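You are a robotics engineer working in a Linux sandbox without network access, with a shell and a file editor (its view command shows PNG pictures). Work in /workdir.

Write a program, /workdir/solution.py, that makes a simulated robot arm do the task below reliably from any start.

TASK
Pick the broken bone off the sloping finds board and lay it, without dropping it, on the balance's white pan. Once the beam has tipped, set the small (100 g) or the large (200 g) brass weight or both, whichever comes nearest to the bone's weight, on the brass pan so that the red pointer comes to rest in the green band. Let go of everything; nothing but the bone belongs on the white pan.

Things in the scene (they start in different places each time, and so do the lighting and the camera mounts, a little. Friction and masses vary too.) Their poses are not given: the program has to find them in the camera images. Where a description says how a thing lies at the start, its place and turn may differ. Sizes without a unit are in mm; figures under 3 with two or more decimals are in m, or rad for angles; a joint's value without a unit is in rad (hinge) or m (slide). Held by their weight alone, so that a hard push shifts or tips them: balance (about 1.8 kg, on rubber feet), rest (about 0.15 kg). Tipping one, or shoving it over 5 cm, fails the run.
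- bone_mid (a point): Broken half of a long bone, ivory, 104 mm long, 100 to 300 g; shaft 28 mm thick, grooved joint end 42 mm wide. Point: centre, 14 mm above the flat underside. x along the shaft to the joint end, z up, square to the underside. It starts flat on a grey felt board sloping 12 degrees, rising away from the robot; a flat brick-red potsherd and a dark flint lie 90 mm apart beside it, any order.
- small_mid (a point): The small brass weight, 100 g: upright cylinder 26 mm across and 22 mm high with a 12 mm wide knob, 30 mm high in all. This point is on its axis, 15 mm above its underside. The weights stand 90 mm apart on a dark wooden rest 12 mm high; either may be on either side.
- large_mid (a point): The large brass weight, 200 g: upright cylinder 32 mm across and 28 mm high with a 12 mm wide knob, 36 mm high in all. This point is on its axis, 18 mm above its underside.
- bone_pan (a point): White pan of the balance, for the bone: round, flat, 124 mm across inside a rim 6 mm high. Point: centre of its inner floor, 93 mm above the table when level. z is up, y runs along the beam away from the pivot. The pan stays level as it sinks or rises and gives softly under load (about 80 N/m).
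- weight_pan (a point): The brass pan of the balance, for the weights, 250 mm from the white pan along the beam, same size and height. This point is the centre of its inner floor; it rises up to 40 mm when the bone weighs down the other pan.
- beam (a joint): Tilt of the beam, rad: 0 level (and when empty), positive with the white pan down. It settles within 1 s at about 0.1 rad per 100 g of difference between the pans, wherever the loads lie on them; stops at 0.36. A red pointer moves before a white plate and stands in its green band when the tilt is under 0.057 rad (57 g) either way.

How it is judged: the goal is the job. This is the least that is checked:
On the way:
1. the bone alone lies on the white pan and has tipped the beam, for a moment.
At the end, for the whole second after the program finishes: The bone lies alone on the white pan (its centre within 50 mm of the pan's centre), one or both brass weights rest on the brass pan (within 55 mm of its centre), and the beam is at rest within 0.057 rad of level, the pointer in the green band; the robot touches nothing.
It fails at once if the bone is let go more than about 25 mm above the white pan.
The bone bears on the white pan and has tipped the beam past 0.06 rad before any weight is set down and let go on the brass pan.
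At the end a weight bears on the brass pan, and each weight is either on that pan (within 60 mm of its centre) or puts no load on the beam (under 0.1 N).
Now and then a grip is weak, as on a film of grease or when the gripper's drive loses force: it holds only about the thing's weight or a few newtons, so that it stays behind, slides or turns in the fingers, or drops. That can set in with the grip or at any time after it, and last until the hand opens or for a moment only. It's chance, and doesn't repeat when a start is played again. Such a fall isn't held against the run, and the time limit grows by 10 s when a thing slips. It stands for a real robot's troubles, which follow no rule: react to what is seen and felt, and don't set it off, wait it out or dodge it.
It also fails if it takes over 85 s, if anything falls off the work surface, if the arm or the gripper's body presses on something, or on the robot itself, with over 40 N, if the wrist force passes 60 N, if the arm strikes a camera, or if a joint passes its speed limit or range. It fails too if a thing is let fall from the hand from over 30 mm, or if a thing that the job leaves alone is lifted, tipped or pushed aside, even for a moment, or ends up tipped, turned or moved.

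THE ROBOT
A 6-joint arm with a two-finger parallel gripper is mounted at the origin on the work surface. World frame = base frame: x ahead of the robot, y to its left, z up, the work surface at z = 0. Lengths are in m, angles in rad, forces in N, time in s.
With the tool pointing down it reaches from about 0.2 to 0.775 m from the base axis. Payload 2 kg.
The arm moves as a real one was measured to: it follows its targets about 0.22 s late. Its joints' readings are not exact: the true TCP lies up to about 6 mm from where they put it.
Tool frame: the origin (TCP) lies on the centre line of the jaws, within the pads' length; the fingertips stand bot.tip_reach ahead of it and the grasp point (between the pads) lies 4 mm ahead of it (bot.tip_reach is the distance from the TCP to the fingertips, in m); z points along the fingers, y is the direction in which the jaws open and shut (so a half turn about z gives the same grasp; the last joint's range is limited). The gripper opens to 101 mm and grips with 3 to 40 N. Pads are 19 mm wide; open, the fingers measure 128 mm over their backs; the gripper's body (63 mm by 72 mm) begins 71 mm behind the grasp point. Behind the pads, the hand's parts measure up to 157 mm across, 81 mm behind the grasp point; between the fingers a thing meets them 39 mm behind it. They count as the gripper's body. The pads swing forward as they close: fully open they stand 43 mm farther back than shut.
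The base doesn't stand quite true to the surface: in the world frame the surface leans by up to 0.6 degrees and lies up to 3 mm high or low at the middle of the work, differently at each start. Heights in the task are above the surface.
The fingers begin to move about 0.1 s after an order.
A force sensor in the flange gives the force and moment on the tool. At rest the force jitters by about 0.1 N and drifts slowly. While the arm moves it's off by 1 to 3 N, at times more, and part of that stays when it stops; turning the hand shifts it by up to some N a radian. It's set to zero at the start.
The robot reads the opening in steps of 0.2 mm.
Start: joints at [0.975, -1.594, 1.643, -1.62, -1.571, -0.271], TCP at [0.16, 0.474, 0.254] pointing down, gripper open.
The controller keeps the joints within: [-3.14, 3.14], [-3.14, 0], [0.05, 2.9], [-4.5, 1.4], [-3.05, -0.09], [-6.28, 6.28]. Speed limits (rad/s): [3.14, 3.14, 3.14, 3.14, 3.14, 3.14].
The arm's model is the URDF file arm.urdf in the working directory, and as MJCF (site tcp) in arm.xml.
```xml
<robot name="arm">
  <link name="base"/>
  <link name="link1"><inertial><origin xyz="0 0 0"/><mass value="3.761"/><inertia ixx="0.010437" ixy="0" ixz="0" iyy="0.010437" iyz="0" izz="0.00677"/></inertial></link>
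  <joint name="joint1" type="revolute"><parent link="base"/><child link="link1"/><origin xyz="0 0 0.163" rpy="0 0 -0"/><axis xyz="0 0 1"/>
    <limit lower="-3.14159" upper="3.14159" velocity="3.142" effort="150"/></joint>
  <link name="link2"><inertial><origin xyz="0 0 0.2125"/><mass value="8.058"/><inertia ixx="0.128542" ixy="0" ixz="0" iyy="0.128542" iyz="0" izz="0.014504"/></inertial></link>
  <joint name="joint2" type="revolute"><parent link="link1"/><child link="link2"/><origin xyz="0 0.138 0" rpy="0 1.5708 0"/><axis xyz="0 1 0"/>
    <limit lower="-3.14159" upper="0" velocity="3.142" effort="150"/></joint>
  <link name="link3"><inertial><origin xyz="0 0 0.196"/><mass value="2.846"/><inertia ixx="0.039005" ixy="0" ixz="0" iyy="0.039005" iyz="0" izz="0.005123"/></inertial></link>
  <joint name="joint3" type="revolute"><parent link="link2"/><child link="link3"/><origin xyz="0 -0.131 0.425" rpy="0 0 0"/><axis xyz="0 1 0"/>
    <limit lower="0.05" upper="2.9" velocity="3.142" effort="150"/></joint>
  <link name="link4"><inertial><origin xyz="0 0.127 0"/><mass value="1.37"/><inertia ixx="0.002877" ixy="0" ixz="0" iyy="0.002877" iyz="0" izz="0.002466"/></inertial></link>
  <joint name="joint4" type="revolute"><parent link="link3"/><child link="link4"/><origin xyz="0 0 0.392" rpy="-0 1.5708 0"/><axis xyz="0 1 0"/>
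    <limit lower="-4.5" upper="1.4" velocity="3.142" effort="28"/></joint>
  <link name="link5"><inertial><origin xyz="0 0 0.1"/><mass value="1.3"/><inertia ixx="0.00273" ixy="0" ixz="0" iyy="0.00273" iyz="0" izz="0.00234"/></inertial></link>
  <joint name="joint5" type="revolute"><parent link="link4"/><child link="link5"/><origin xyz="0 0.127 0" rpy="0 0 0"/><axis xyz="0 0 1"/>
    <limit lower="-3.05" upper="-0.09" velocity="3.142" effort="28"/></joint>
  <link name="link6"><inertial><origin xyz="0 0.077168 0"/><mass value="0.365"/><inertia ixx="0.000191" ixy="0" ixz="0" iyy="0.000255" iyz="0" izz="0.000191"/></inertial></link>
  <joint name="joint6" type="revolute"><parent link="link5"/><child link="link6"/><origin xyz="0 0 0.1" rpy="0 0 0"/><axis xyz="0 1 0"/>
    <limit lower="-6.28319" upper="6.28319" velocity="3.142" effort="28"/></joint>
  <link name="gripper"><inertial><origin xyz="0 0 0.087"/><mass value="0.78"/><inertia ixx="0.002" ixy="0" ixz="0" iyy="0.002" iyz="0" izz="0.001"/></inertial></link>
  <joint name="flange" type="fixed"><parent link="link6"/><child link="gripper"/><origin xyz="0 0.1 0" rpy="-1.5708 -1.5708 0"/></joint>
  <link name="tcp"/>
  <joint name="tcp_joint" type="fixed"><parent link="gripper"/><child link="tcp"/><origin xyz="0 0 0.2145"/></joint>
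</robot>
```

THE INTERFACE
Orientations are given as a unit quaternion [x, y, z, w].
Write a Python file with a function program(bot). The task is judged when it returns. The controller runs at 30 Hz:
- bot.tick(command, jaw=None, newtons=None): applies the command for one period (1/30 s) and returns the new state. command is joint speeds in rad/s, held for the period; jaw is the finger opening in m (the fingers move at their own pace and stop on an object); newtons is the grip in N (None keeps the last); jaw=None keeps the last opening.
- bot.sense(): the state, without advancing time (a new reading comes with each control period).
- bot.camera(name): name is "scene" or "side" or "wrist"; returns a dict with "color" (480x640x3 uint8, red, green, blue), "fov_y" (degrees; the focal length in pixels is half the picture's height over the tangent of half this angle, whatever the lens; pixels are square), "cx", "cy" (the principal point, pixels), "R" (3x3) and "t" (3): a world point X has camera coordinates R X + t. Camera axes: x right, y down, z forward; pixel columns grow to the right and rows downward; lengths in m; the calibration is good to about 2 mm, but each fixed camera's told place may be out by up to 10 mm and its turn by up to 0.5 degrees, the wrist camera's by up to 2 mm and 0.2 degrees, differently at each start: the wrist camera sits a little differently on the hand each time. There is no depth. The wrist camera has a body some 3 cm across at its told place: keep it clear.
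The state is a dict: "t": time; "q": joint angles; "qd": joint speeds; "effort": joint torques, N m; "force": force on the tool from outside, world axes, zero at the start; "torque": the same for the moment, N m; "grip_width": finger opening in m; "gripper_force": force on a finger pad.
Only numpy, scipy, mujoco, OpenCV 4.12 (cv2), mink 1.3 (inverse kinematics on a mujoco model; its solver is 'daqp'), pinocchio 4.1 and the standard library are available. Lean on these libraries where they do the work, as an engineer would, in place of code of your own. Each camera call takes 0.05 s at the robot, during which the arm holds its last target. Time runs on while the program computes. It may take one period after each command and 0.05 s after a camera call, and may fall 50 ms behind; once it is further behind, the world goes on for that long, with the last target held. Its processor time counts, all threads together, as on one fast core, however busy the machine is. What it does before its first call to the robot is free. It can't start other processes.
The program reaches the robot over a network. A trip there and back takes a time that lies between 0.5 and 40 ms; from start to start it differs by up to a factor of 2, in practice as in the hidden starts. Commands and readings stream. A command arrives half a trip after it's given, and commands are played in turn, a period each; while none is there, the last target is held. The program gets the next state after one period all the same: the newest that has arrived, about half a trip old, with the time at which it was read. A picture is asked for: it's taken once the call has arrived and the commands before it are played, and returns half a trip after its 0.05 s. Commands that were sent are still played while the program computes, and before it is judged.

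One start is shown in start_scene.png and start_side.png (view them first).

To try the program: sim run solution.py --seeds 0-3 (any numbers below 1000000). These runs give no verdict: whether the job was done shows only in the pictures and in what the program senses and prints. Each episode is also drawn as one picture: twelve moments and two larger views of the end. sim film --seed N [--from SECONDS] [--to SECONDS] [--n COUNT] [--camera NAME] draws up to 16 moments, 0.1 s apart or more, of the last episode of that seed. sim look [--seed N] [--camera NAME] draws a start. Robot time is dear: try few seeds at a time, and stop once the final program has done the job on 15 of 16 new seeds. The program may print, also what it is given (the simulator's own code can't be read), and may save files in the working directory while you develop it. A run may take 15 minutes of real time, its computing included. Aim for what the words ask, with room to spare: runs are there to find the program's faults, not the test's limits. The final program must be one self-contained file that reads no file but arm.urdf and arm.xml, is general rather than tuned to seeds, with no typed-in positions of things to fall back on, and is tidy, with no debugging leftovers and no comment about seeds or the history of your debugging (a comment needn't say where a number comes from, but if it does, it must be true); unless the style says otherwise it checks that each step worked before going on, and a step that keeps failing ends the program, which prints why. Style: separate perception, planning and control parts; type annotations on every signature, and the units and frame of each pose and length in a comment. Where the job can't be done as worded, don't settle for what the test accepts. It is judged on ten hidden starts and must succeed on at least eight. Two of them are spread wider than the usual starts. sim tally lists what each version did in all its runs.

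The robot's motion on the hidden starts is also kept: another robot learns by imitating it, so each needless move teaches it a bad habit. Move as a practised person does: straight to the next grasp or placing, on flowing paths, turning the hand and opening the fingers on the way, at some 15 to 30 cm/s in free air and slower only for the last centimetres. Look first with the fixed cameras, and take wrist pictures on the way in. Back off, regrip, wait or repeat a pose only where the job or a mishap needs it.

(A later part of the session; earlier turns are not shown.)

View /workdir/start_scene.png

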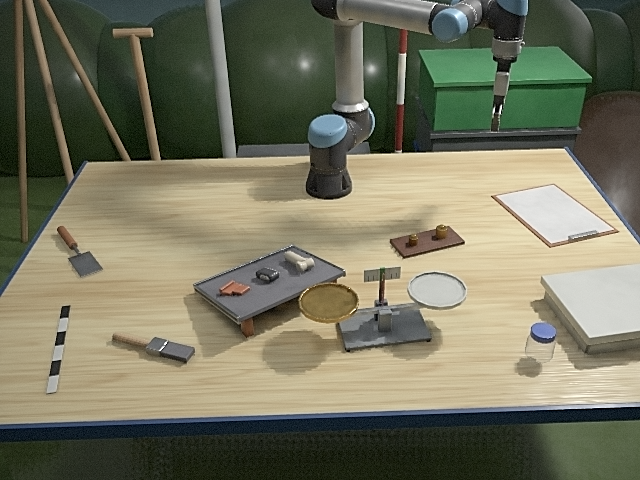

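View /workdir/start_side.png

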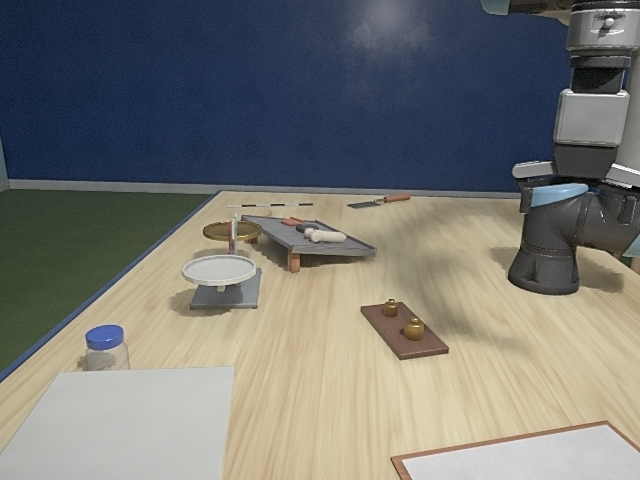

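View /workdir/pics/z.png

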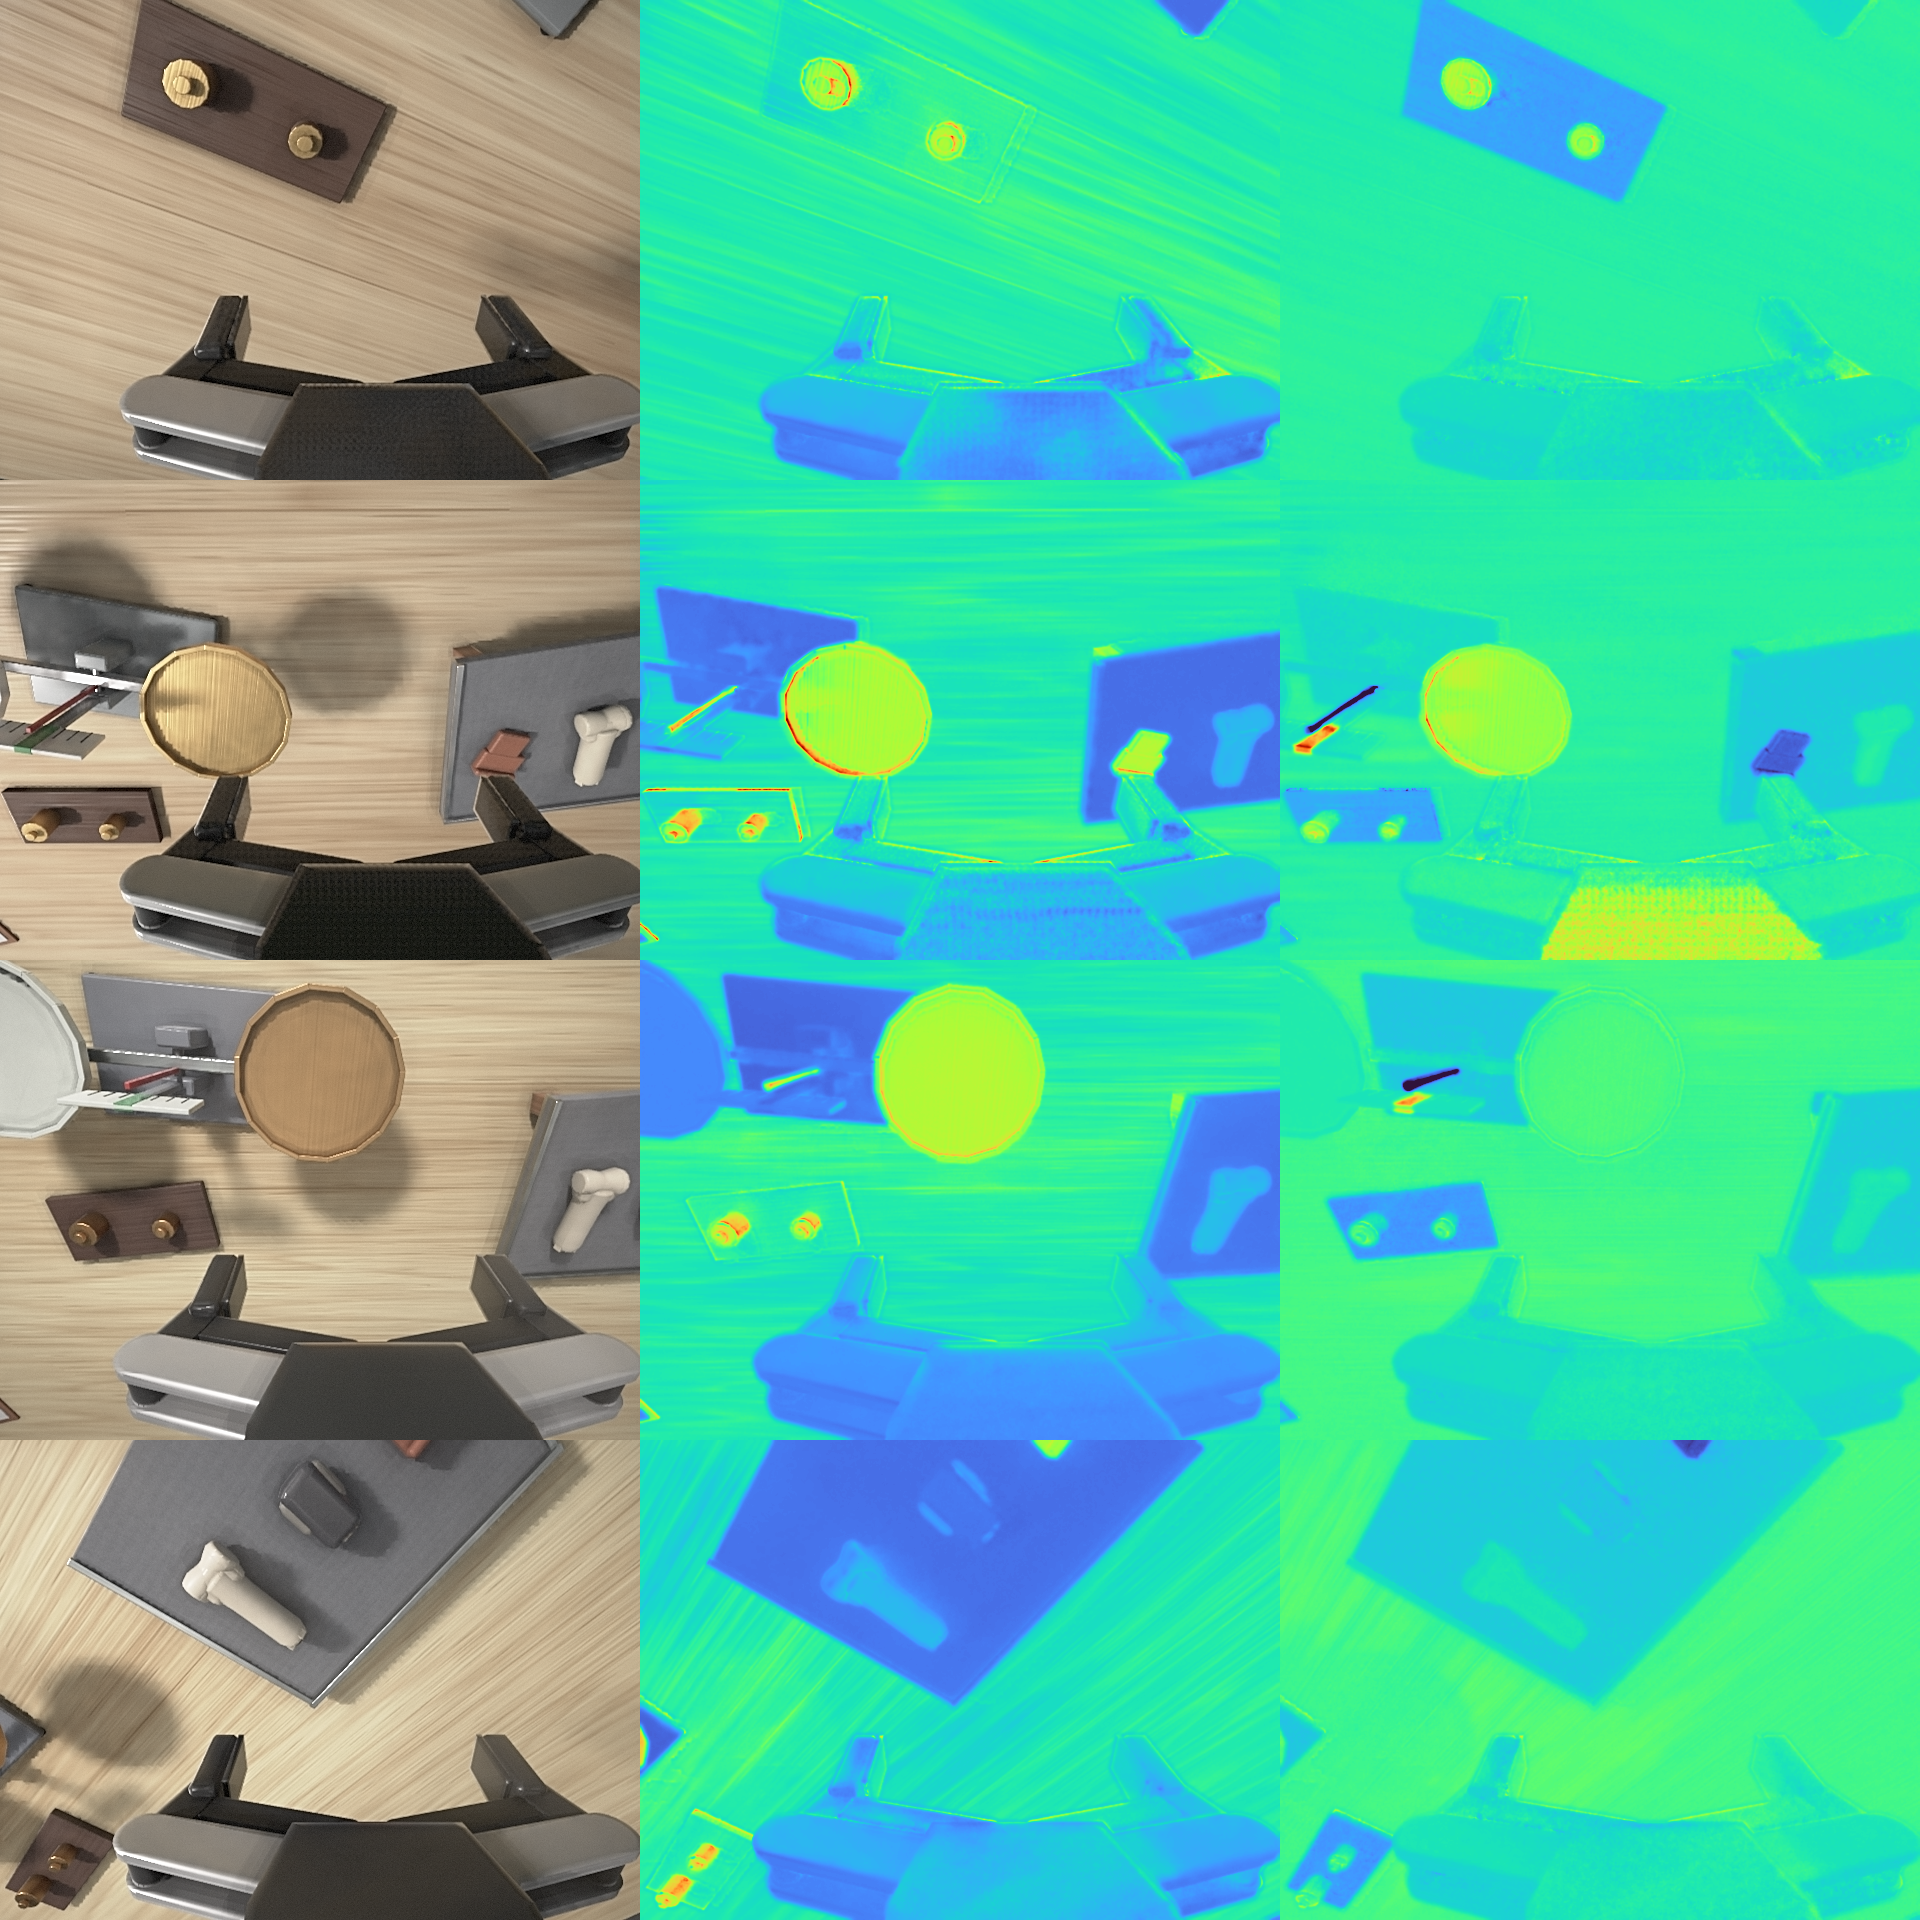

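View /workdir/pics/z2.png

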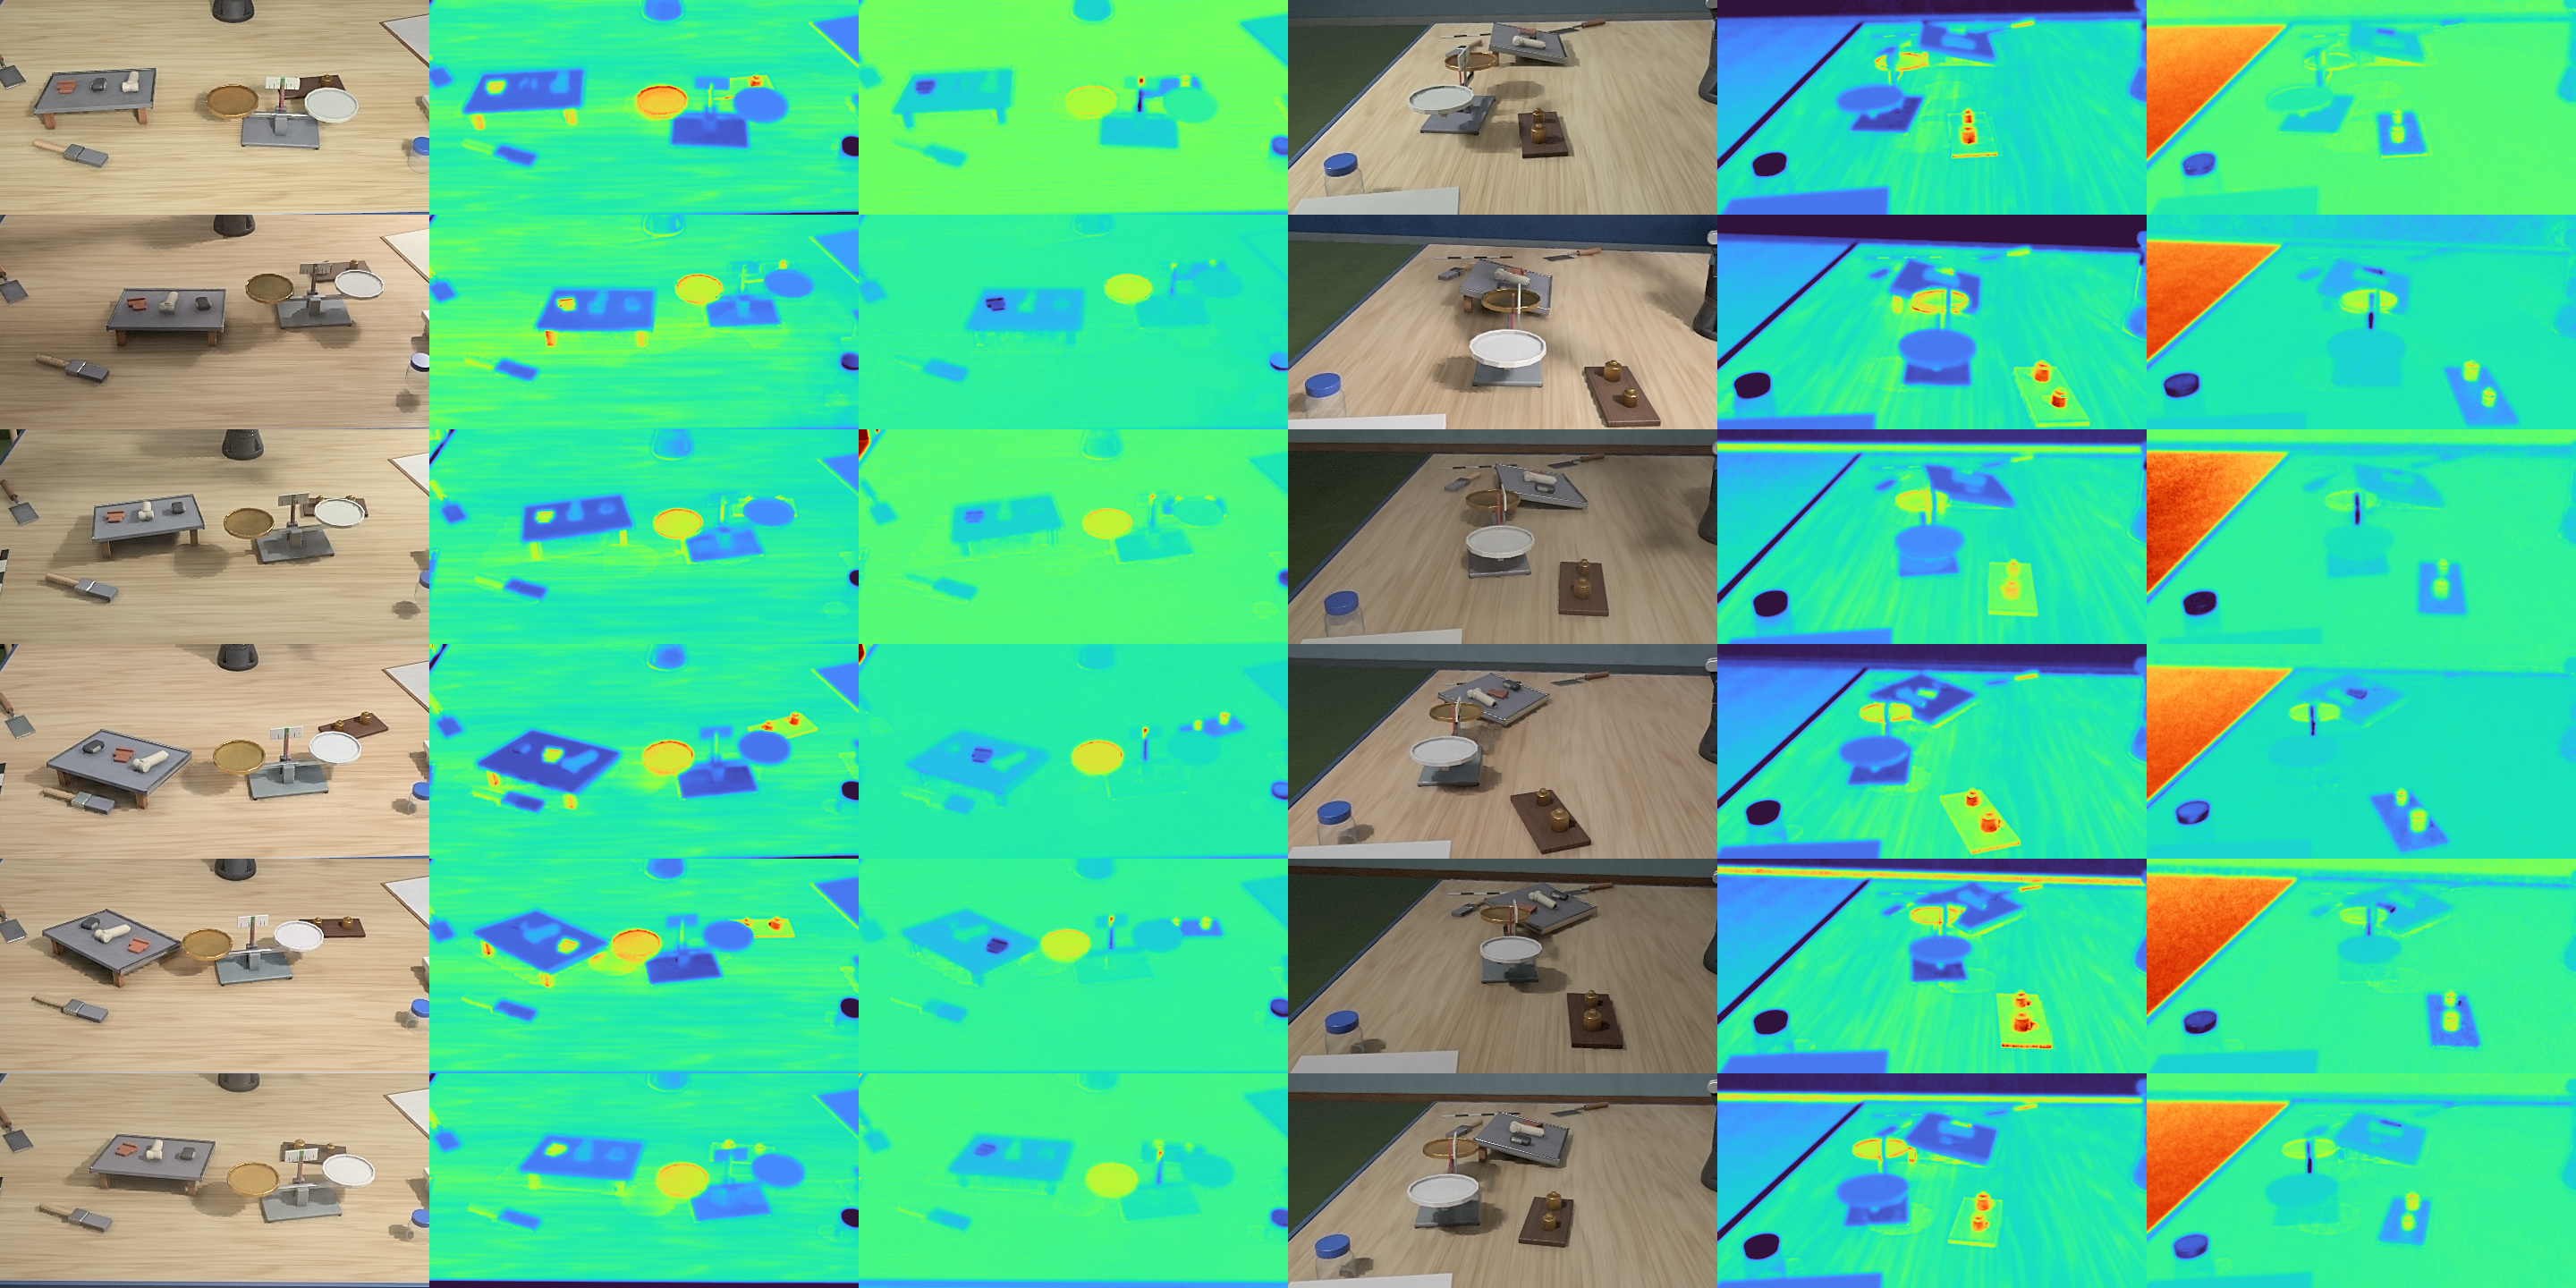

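```bash
cd /workdir; cat > dev/p1.py <<'E'
from __future__ import annotations

from collections.abc import Callable, Sequence
from dataclasses import dataclass, field, replace
from typing import Any

import cv2
import mink
import mujoco
import numpy as np
from scipy.spatial.transform import Rotation

cv2.setNumThreads(1)

Array = np.ndarray
Solid = list[Array]  # convex parts, each given by its vertices (n, 3), m

# ----------------------------------------------------------------------------------------------
# Geometry. Lengths in m, angles in rad.
# A pose is [x, y, z, yaw, lean_x, lean_y] in the world frame: a turn by yaw about z, followed by
# a lean about the horizontal rotation vector (lean_x, lean_y).
# ----------------------------------------------------------------------------------------------

UP = np.array([0.0, 0.0, 1.0])


def rotation(pose: Array) -> Array:
    """Rotation matrix (own frame to world) of a pose."""
    c, s = np.cos(pose[3]), np.sin(pose[3])
    lean = cv2.Rodrigues(np.array([pose[4], pose[5], 0.0]))[0]
    return lean @ np.array([[c, -s, 0.0], [s, c, 0.0], [0.0, 0.0, 1.0]])


def make_pose(position: Array, turn: Array) -> Array:
    """Pose from a position (m) and a rotation matrix, both in the world frame."""
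    axis = np.cross(UP, turn[:, 2])
    lean = axis / np.sinc(np.arccos(np.clip(turn[2, 2], -1.0, 1.0)) / np.pi)
    level = Rotation.from_rotvec(-lean).as_matrix() @ turn
    return np.r_[position, np.arctan2(level[1, 0], level[0, 0]), lean[:2]]


def placed(solid: Solid, pose: Array) -> Solid:
    """A solid given in its own frame, moved to a pose."""
    turn = rotation(pose)
    return [part @ turn.T + pose[:3] for part in solid]


def lathe(axis: int, profile: Sequence[tuple[float, float]], sides: int = 24) -> Array:
    """Vertices of a body of revolution about an axis, from (station, radius) pairs in m."""
    angle = np.linspace(0.0, 2 * np.pi, sides, endpoint=False)
    rings = [np.c_[np.full(sides, at), r * np.cos(angle), r * np.sin(angle)] for at, r in profile]
    return np.roll(np.vstack(rings), axis, axis=1)


def box(x: Sequence[float], y: Sequence[float], z: Sequence[float]) -> Array:
    """Corners of a box from its extents, m."""
    return np.array([[a, b, c] for a in x for b in y for c in z])


BONE_RADIUS = 0.014
SPOOL = np.array([0.037, 0.0, 0.001])  # centre of the joint end, m, bone frame
BONE_SOLID = [
    lathe(0, [(-0.052, 0.010), (-0.044, BONE_RADIUS), (0.028, BONE_RADIUS)]),
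    lathe(1, [(0.0, 0.011), (0.017, 0.015), (0.021, 0.014)]) + SPOOL,
    lathe(1, [(0.0, 0.011), (-0.017, 0.015), (-0.021, 0.014)]) + SPOOL,
]
BOARD_SLOPE = np.radians(12.0)
BOARD_HEIGHT = 0.050  # centre of the felt above the table, m
BOARD_HALF = np.array([0.120, 0.150])  # half sizes up and across the slope, m
BOARD_SOLID = [box((-BOARD_HALF[0], BOARD_HALF[0]), (-BOARD_HALF[1], BOARD_HALF[1]), (-0.010, 0.005))]
REST_HEIGHT = 0.012
BEAM_ARM = 0.125
PAN_HEIGHT = 0.093
PAN_RADIUS = 0.066
PAN_SOLID = [lathe(2, [(-0.003, PAN_RADIUS), (0.006, PAN_RADIUS)], 32)]

def weight_solid(r,h):
    mid=(h+.008)/2
    return [lathe(2,[(-mid,r),(h-mid,r)]),lathe(2,[(h-mid,.006),(mid,.006)],12)]

# ----------------------------------------------------------------------------------------------
# Perception
# ----------------------------------------------------------------------------------------------

LOG_TABLE = np.log(np.arange(256, dtype=np.float32) + 6.0)


class View:
    """A calibrated picture. Its channels are brightness (1 for the table), warmth log(red/blue)
    and yellowness log(green/blue); shadows hardly change the last two."""

    def __init__(self, shot: dict[str, Any]) -> None:
        rgb = shot["color"]
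        self.turn, self.shift = np.asarray(shot["R"]), np.asarray(shot["t"])  # world to camera, m
        self.focal = rgb.shape[0] / 2 / np.tan(np.radians(shot["fov_y"]) / 2)
        self.centre = np.array([shot["cx"], shot["cy"]])
        self.eye = -self.turn.T @ self.shift  # m, world
        self.image = cv2.transform(cv2.LUT(rgb, LOG_TABLE), np.float32([[0, 0, 0], [1, 0, -1], [0, 1, -1]]))
        self.image[..., 0] = cv2.cvtColor(rgb, cv2.COLOR_RGB2GRAY)
        pixels = self.image[::8, ::8].reshape(-1, 3)
        wood = pixels[(pixels[:, 0] > 70) & (pixels[:, 1] > 0.25) & (pixels[:, 1] < 0.6)]
        self.table = np.median(wood if len(wood) else pixels, axis=0)
        self.image[..., 0] /= self.table[0]
        self.clear = np.ones(rgb.shape[:2], np.uint8)

    def project(self, points: Array) -> Array:
        """Pixels (..., 2) of world points (..., 3), m."""
        local = points @ self.turn.T + self.shift
        return self.focal * local[..., :2] / np.maximum(local[..., 2:], 0.02) + self.centre

    def hide(self, solid: Solid) -> None:
        """Marks what a solid (m, world) covers as not to be trusted."""
        for part in solid:
            hull = cv2.convexHull(self.project(part).astype(np.int32))
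            cv2.fillConvexPoly(self.clear, hull, 0)

    def sample(self, pixels: Array) -> tuple[Array, Array]:
        """Channels at pixels (rows, columns, 2), and whether each is in plain sight."""
        where = pixels.astype(np.float32)
        values = cv2.remap(self.image, where, None, cv2.INTER_LINEAR, borderMode=cv2.BORDER_REPLICATE)
        return values, cv2.remap(self.clear, where, None, cv2.INTER_NEAREST) > 0


Material = Callable[[Array, View], Array]  # channels to a likeness from 0 to 1


def ramp(value: Array, zero: float, one: float) -> Array:
    return np.clip((value - zero) / (one - zero), 0.0, 1.0)


def brass(c: Array, view: View) -> Array:
    return ramp(c[..., 2], view.table[2] + 0.02, view.table[2] + 0.26)


def white(c: Array, view: View) -> Array:
    return ramp(c[..., 1], view.table[1] - 0.05, 0.08) * ramp(c[..., 0], 0.45, 0.9)


def felt(c: Array, view: View) -> Array:
    return ramp(c[..., 1], view.table[1] - 0.05, 0.03) * ramp(c[..., 0], 1.1, 0.9)


def ivory(c: Array, view: View) -> Array:
    warm = np.minimum(ramp(c[..., 1], 0.02, 0.12), ramp(c[..., 1], view.table[1] - 0.07, view.table[1] - 0.2))
    return warm * ramp(c[..., 0], 0.35, 0.75)


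@dataclass
class Outline:
    """Points on a solid's silhouette, as blends of its vertices, with outward picture normals."""
    blend: Array
    normal: Array


def outline(view: View, solid: Solid, count: int) -> Outline:
    """About count points spread along the silhouette of a solid (m, world)."""
    total = sum(len(part) for part in solid)
    hulls, first = [], 0
    for part in solid:
        pixels = view.project(part)
        order = cv2.convexHull(pixels.astype(np.float32), returnPoints=False).ravel()
        side = np.roll(pixels[order], -1, axis=0) - pixels[order]
        length = np.linalg.norm(side, axis=1) + 1e-9
        hulls.append((order + first, pixels[order], side, length, side[:, ::-1] * [1, -1] / length[:, None]))
        first += len(part)
    step = sum(hull[3].sum() for hull in hulls) / count
    blends, normals = [], []
    for index, (order, corner, side, length, normal) in enumerate(hulls):
        along = np.arange(step / 2, length.sum(), step)
        k = np.searchsorted(np.cumsum(length), along)
        share = 1 - (np.cumsum(length)[k] - along) / length[k]
        pixels = corner[k] + share[:, None] * side[k]
        keep = np.ones(len(k), bool)
        for _, other_corner, _, _, other_normal in hulls[:index] + hulls[index + 1:]:
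            keep &= (pixels @ other_normal.T - (other_corner * other_normal).sum(1)).max(1) > 0.5
        blend = np.zeros((len(k), total))
        blend[np.arange(len(k)), order[k]] = 1 - share
        blend[np.arange(len(k)), np.roll(order, -1)[k]] += share
        blends.append(blend[keep])
        normals.append(normal[k][keep])
    return Outline(np.vstack(blends), np.vstack(normals))


def match(view: View, solid: Solid, material: Material, shifts: Array, margin: float, count: int = 32) -> Array:
    """How well a solid (m, world) stands out in its material at each of the shifts (n, 3), m: the
    likeness a margin (m) inside its silhouette less that outside, at most 1."""
    edge = outline(view, solid, count)
    points = edge.blend @ np.vstack(solid)
    outward = margin * edge.normal @ view.turn[:2]
    probes = np.vstack([points - outward, points + outward]) @ view.turn.T + view.shift
    local = probes.astype(np.float32).T[:, None] + (shifts @ view.turn.T).astype(np.float32).T[:, :, None]
    scale = np.float32(view.focal) / np.maximum(local[2], np.float32(0.02))
    values, clear = view.sample(cv2.merge([local[k] * scale + np.float32(view.centre[k]) for k in (0, 1)]))
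    inside, outside = np.hsplit(material(values, view), 2)
    seen = np.logical_and(*np.hsplit(clear, 2))
    return (inside * (1 - outside) * seen).sum(1) / np.maximum(seen.sum(1), 0.6 * len(points))


def grid(half: float, step: float) -> Array:
    """Level shifts (n, 3), m, that fill a disc."""
    line = np.arange(-round(half / step), round(half / step) + 1) * step
    points = box(line, line, (0.0,))
    return points[np.linalg.norm(points, axis=1) <= half + 1e-9]


def search(view: View, solid: Solid, material: Material, poses: Sequence[Array], shifts: Array,
           margin: float) -> tuple[float, Array]:
    """Best match and its pose among poses, each moved by each of the shifts (m, world)."""
    scores = np.array([match(view, placed(solid, pose), material, shifts, margin) for pose in poses])
    i, j = np.unravel_index(scores.argmax(), scores.shape)
    return float(scores[i, j]), poses[i] + np.r_[shifts[j], 0, 0, 0]


Shape = Callable[[Array], Solid]  # parameters to a solid in the world frame


@dataclass
class Edges:
    """Where a shape's silhouette was found in one picture."""
    view: View
    shape: Shape
    outline: Outline
    pixels: Array
    tried: int

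    def misfit(self, parameters: Array) -> Array:
        """Distances from the found edges to the shape's silhouette, pixels."""
        points = self.outline.blend @ np.vstack(self.shape(parameters))
        return ((self.view.project(points) - self.pixels) * self.outline.normal).sum(1)


def find_edges(view: View, shape: Shape, material: Material, parameters: Array, reach: int) -> Edges:
    """Looks across the expected silhouette, up to reach pixels, for the place where the material
    ends; colour is blurred, so the sharpest step close to that place is taken."""
    solid = shape(parameters)
    edge = outline(view, solid, 90)
    pixels = view.project(edge.blend @ np.vstack(solid))
    offsets = np.arange(-reach - 4, reach + 4.25, 0.5)
    values, clear = view.sample(pixels[:, None] + offsets[:, None] * edge.normal[:, None])
    like = cv2.blur(material(values, view).astype(np.float32), (5, 1))
    ending = np.maximum(like[:, :-12] - like[:, 12:], 0.0)[:, 2:-2]
    step = np.linalg.norm((values[:, 2:] - values[:, :-2]) * [1.0, 1.0, 1.0], axis=2)[:, 7:-7]
    score = ending * np.sqrt(step)
    rows, best = np.arange(len(pixels)), score[:, 1:-1].argmax(1) + 1
    before, peak, after = (score[rows, best + k] for k in (-1, 0, 1))
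    at = offsets[8:-8][best] + 0.25 * (after - before) / np.maximum(2 * peak - before - after, 1e-6)
    seen = clear.all(1)
    good = seen & (ending[rows, best] > 0.25) & (peak >= np.maximum(before, after))
    found = pixels + at[:, None] * edge.normal
    return Edges(view, shape, Outline(edge.blend[good], edge.normal[good]), found[good], int(seen.sum()))


def adjust(edges: Sequence[Edges], start: Array, prior: Array, spread: Array, slack: float) -> Array:
    """Robust least-squares parameters for found edges, given a prior and its spread (0: fixed);
    edges more than about slack pixels off count for little."""
    free = np.diag(spread)[spread > 0]
    misfit = np.concatenate([e.misfit(start) for e in edges])
    slope = np.array([np.concatenate([e.misfit(start + 0.01 * d) for e in edges]) - misfit for d in free]).T / 0.01
    offset = (start - prior)[spread > 0] / spread[spread > 0]
    move = np.zeros(len(free))
    for _ in range(4):
        weighted = slope.T * (EDGE_TRUST / (1 + ((misfit + slope @ move) / slack) ** 2))
        move = -np.linalg.solve(weighted @ slope + np.eye(len(free)), weighted @ misfit + offset)
    return start + move @ free

EDGE_TRUST = 0.3  # 1 / pixels squared

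def fit(targets: Sequence[tuple[View, Shape, Material]], start: Array, prior: Array, spread: Array,
        earlier: Sequence[Edges] = (), reaches: Sequence[int] = (6, 3, 2)) -> tuple[Array, list[Edges], float]:
    """Fits shapes to pictures; gives parameters, edges and the share of the outline that agrees."""
    parameters, edges = start, []
    for reach in reaches:
        edges = [find_edges(view, shape, material, parameters, reach) for view, shape, material in targets]
        parameters = adjust([*edges, *earlier], parameters, prior, spread, 0.35 * reach)
    agreeing = sum(int((np.abs(e.misfit(parameters)) < 1.5).sum()) for e in edges)
    return parameters, edges, agreeing / max(sum(e.tried for e in edges), 30)
E
cat > dev/t1.py <<'E'
from u import *
from p1 import *
import time
C=load('cap')
def draw(c,solid,col=(255,0,255),im=None,s=3):
    v=View(c); o=outline(v,solid,150)
    for p in v.project(o.blend@np.vstack(solid)): cv2.circle(im,tuple(((p+.5)*s-.5).round().astype(int)),1,col,-1)
def pans(b,side):
    a=side*BEAM_ARM; return np.array([b[0]-np.sin(b[3])*a*np.cos(b[4]),b[1]+np.cos(b[3])*a*np.cos(b[4]),b[2]-a*np.sin(b[4]),0,0,0])
def bpose(b): return np.r_[b[:4],BOARD_SLOPE*np.sin(b[3]),-BOARD_SLOPE*np.cos(b[3])]
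def stats(v,X):
    return np.median(v.sample(v.project(X)[None])[0][0],axis=0)
ims=[];ims2=[]
for c in C:
    t=time.process_time()
    v=View(c['scene'])
    s1,p=search(v,PAN_SOLID,brass,[np.r_[.5,0,PAN_HEIGHT,0,0,0]],grid(.45,.01),.010)
    a=np.linspace(0,2*np.pi,160,endpoint=False); sh=.25*np.c_[-np.sin(a),np.cos(a),0*a]
    s2,w=search(v,PAN_SOLID,white,[p],sh,.010)
    d=w-p; b=np.r_[(w+p)[:3]/2,np.arctan2(-d[0],d[1]),0]
    T=lambda v:[(v,lambda b:placed(PAN_SOLID,pans(b,1)),white),(v,lambda b:placed(PAN_SOLID,pans(b,-1)),brass)]
    b,_,q=fit(T(v),b,b,np.array([.02,.02,0,.1,.1]))
    v2=View(c['side'])
    s6,w2=search(v2,PAN_SOLID,white,[pans(b,1)],grid(.05,.005),.006)
    b2=b.copy(); b2[:2]+=(w2-pans(b,1))[:2]
    b2,_,q2=fit(T(v2)[:1],b2,b2,np.array([.02,.02,0,0,0]))
    t1=time.process_time()
    s3,bd=search(v,BOARD_SOLID,felt,[bpose(np.r_[.5,0,BOARD_HEIGHT,y]) for y in np.arange(-1.4,1.41,.2)],grid(.5,.025),.02)
    bd,_,q3=fit([(v,lambda b:placed(BOARD_SOLID,bpose(b)),felt)],bd[:4],bd[:4],np.array([.03,.03,0,.2]),reaches=(12,8,4,2))
    B=bpose(bd);R=rotation(B)
    g=box(np.arange(-.08,.081,.008),np.arange(-.13,.131,.008),[0])@R.T
    s4,bn=search(v,BONE_SOLID,ivory,[B+np.r_[R[:,2]*.014,y,0,0] for y in np.arange(0,2*np.pi,np.pi/10)],g,.007)
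    bn,_,q4=fit([(v,lambda b:placed(BONE_SOLID,b),ivory)],bn,bn,np.array([.01,.01,0,.2,0,0]))
    t2=time.process_time()
    im=cv2.resize(c['scene']['color'],None,fx=3,fy=3,interpolation=cv2.INTER_CUBIC)
    for s in (placed(PAN_SOLID,pans(b,1)),placed(PAN_SOLID,pans(b,-1)),placed(BOARD_SOLID,B),placed(BONE_SOLID,bn)): draw(c['scene'],s,im=im)
    ims.append(im[630:1050,240:1520])
    print(np.array([s1,s2,q,q2,s3,q3,s4,q4]).round(2),b,(b2-b)[:2],bd,R.T@(bn-B)[:3],round(np.sin(bn[3]-B[3]),2),round(np.cos(bn[3]-B[3]),2),round(t1-t,2),round(t2-t1,2))
    print('     ',v.table,stats(v,bn[:3]+grid(.006,.002)),stats(v,B[:3]+grid(.1,.02)),stats(v,pans(b,1)[:3]+grid(.04,.01)),stats(v,pans(b,-1)[:3]+grid(.04,.01)))
sheet(ims[:10],2,'z.png');sheet(ims[10:],2,'z2.png')
E
python dev/t1.py
```

View /workdir/pics/z.png

```text
[0.88 0.96 0.89 0.69 0.93 0.87 0.8  0.88] [ 0.6805  0.1086  0.093  -0.0865 -0.0149] [-0.0201  0.02  ] [ 0.5449 -0.3701  0.05    0.0764] [-0.0017  0.0867  0.0144] -0.03 1.0 0.05 0.06
      [171.       0.3151   0.2318] [1.1185 0.1559 0.1092] [ 0.7129 -0.0158 -0.0121] [1.203  0.0347 0.0528] [0.7112 0.6756 0.441 ]
[0.87 0.9  0.91 0.98 0.96 0.98 0.6  0.81] [ 0.5442  0.2145  0.093  -0.1009  0.0298] [ 0.0428 -0.0103] [ 0.4789 -0.3018  0.05    0.1657] [-0.0173  0.0003  0.0143] 0.1 0.99 0.04 0.06
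      [163.       0.2955   0.1972] [1.1432 0.1248 0.0954] [ 0.7595 -0.0116 -0.0044] [1.3331 0.009  0.0147] [0.7964 0.5445 0.401 ]
[0.97 0.87 0.71 0.93 0.92 0.82 0.75 0.76] [ 0.6512  0.1366  0.093  -0.241  -0.0472] [-0.0159  0.0119] [ 0.5419 -0.3483  0.05    0.1766] [-0.0113 -0.0886  0.013 ] -0.16 0.99 0.03 0.06
      [170.       0.3427   0.227 ] [1.2382 0.1532 0.1136] [ 0.8199 -0.0002  0.0173] [1.3225 0.0532 0.0553] [0.6907 0.6611 0.4674]
[0.94 0.96 0.77 1.   0.94 0.77 0.74 0.72] [ 0.6618  0.0868  0.093  -0.0197  0.0204] [0.0088 0.0018] [ 0.503  -0.2793  0.05   -0.0162] [-0.0079 -0.0008  0.014 ] -0.23 0.97 0.03 0.06
      [177.       0.3254   0.2168] [1.1537 0.1581 0.1096] [ 0.7045 -0.0006 -0.014 ] [1.207  0.031  0.0195] [0.7062 0.6746 0.4633]
[0.85 0.9  0.92 0.93 0.89 0.97 0.82 0.82] [ 0.6691  0.1307  0.093   0.0324 -0.0104] [0.0022 0.0113] [ 0.5208 -0.2135  0.05   -0.1   ] [-0.0094  0.0012  0.0143] -0.22 0.97 0.03 0.06
      [177.       0.333    0.2064] [1.2108 0.1451 0.1023] [ 0.7971 -0.026  -0.0185] [1.2967 0.0198 0.0146] [0.9755 0.6204 0.4442]
[0.86 0.93 0.82 0.97 0.89 0.84 0.76 0.89] [ 0.6651 -0.0092  0.093   0.0945  0.0011] [0.0194 0.0186] [ 0.5195 -0.3739  0.05   -0.4725] [-0.0069  0.0887  0.0138] -0.15 0.99 0.03 0.06
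      [171.       0.3337   0.2303] [1.2374 0.1493 0.1021] [0.7442 0.0131 0.    ] [1.228  0.0366 0.0234] [0.7069 0.6102 0.4287]
[0.84 0.9  0.83 0.78 0.9  0.94 0.71 0.92] [ 0.5189  0.211   0.093   0.0601 -0.0198] [-0.0003  0.0047] [ 0.557  -0.1876  0.05   -0.0138] [-0.0174  0.0008  0.0143] -0.09 1.0 0.03 0.06
      [151.       0.3374   0.2019] [1.0841 0.1641 0.1106] [ 0.6798  0.0124 -0.0184] [1.3901 0.0483 0.0282] [0.682  0.5526 0.3869]
[0.94 0.94 0.86 0.89 0.87 0.89 0.75 0.88] [ 0.5987  0.1702  0.093  -0.0898  0.008 ] [ 0.0286 -0.0164] [ 0.4647 -0.2953  0.05   -0.5624] [-0.0146 -0.1017  0.0137] 0.15 0.99 0.03 0.06
      [171.       0.3411   0.1964] [1.2258 0.1528 0.1038] [ 0.8205 -0.0107 -0.007 ] [1.2918 0.0304 0.0178] [0.6734 0.5903 0.4195]
[0.89 0.91 0.81 0.94 0.87 0.98 0.67 0.81] [ 0.5964  0.1304  0.093   0.1787 -0.012 ] [-0.0212 -0.0071] [ 0.5091 -0.28    0.05    0.197 ] [-0.0179  0.0009  0.0144] -0.02 1.0 0.03 0.06
      [159.       0.3019   0.2064] [1.2416 0.1353 0.1031] [ 0.8805 -0.026  -0.0099] [1.3705 0.0548 0.057 ] [0.7127 0.573  0.4094]
[0.89 0.97 0.84 0.94 0.91 0.99 0.68 0.85] [ 0.5599  0.0372  0.093  -0.086  -0.0037] [-0.0004  0.0432] [ 0.4684 -0.3797  0.05    0.2293] [-0.0069  0.0888  0.0138] 0.19 0.98 0.03 0.06
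      [181.       0.3168   0.2168] [0.9056 0.1654 0.112 ] [ 0.7144 -0.0122  0.    ] [1.1568 0.0328 0.0143] [0.6349 0.6293 0.4415]
[0.95 0.94 0.8  0.98 0.92 0.88 0.79 0.81] [ 0.6023  0.1022  0.093  -0.0937  0.0016] [0.019  0.0065] [ 0.4658 -0.3983  0.05   -0.1836] [-0.0069 -0.0911  0.0138] -0.17 0.99 0.04 0.07
      [175.       0.3247   0.2085] [1.1721 0.1576 0.0992] [ 0.7566 -0.0145 -0.0131] [1.2749 0.048  0.0379] [0.6609 0.6659 0.4568]
[0.84 0.97 0.89 0.99 0.91 0.98 0.64 0.77] [ 0.6481  0.1252  0.093   0.1484 -0.0274] [-0.0034  0.012 ] [ 0.5017 -0.3753  0.05   -0.4655] [-0.0061 -0.0013  0.0136] 0.2 0.98 0.03 0.06
      [172.       0.2987   0.1911] [1.1438 0.1389 0.0994] [ 0.7511 -0.0071 -0.0168] [1.2564 0.0141 0.0136] [0.7972 0.5815 0.4048]
[0.78 0.96 0.91 0.67 0.88 0.62 0.74 0.96] [0.6934 0.1165 0.093  0.0961 0.0318] [-0.0035 -0.0099] [ 0.4414 -0.2505  0.05   -0.1782] [-0.004   0.0973  0.0132] -0.19 0.98 0.03 0.06
      [175.       0.3262   0.2342] [1.1747 0.148  0.1086] [0.7126 0.0162 0.0093] [1.2629 0.0227 0.0247] [0.8712 0.6333 0.4314]
[0.93 0.98 0.84 0.78 0.96 0.96 0.74 0.78] [ 0.6799  0.1213  0.093   0.0889 -0.0355] [-0.0105  0.0048] [ 0.6326 -0.3131  0.05   -0.407 ] [-0.0056  0.0888  0.0135] -0.18 0.98 0.03 0.06
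      [181.       0.3073   0.1823] [1.1942 0.1308 0.0995] [ 0.812  -0.0673 -0.0513] [1.2657 0.     0.0105] [0.8116 0.6092 0.4468]
[0.87 0.97 0.92 0.76 0.94 0.8  0.85 0.87] [ 0.5769  0.0484  0.093   0.1769 -0.0189] [-0.0147  0.0155] [ 0.5136 -0.3334  0.05   -0.6136] [-0.0021 -0.0032  0.0144] -0.02 1.0 0.03 0.06
      [176.       0.3159   0.1975] [1.2231 0.1335 0.0936] [ 0.7876 -0.0146 -0.0264] [1.2975 0.017  0.0016] [0.7924 0.6468 0.4462]
[0.81 0.97 0.76 0.84 0.89 0.88 0.59 0.92] [ 0.6725  0.161   0.093   0.1499 -0.025 ] [0.0019 0.0068] [ 0.5315 -0.2278  0.05   -0.1057] [-0.0131 -0.0033  0.0134] 0.1 0.99 0.03 0.06
      [171.       0.3108   0.2041] [1.2191 0.1596 0.1108] [0.8022 0.0375 0.0038] [1.342  0.0427 0.0291] [0.9685 0.598  0.4145]
[0.86 0.96 0.94 0.59 0.85 0.97 0.62 0.84] [ 0.5465  0.2078  0.093   0.1875 -0.0042] [-0.009  -0.0243] [ 0.5778 -0.2378  0.05    0.2807] [-0.0037  0.0887  0.0148] 0.14 0.99 0.03 0.06
      [177.       0.3178   0.2205] [0.9803 0.1684 0.1219] [ 0.7632 -0.0248  0.    ] [1.2694 0.0218 0.0197] [0.8672 0.6439 0.4651]
[0.95 0.91 0.8  0.89 0.92 0.92 0.62 0.85] [ 0.5717  0.116   0.093  -0.0957 -0.0162] [ 0.0015 -0.0143] [ 0.467  -0.3482  0.05   -0.4371] [-0.0067 -0.0943  0.0154] 0.01 1.0 0.03 0.06
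      [165.       0.2922   0.2026] [1.1645 0.1362 0.1067] [ 0.7252 -0.0351 -0.0079] [1.3029 0.0398 0.0511] [0.7778 0.6277 0.4446]
```

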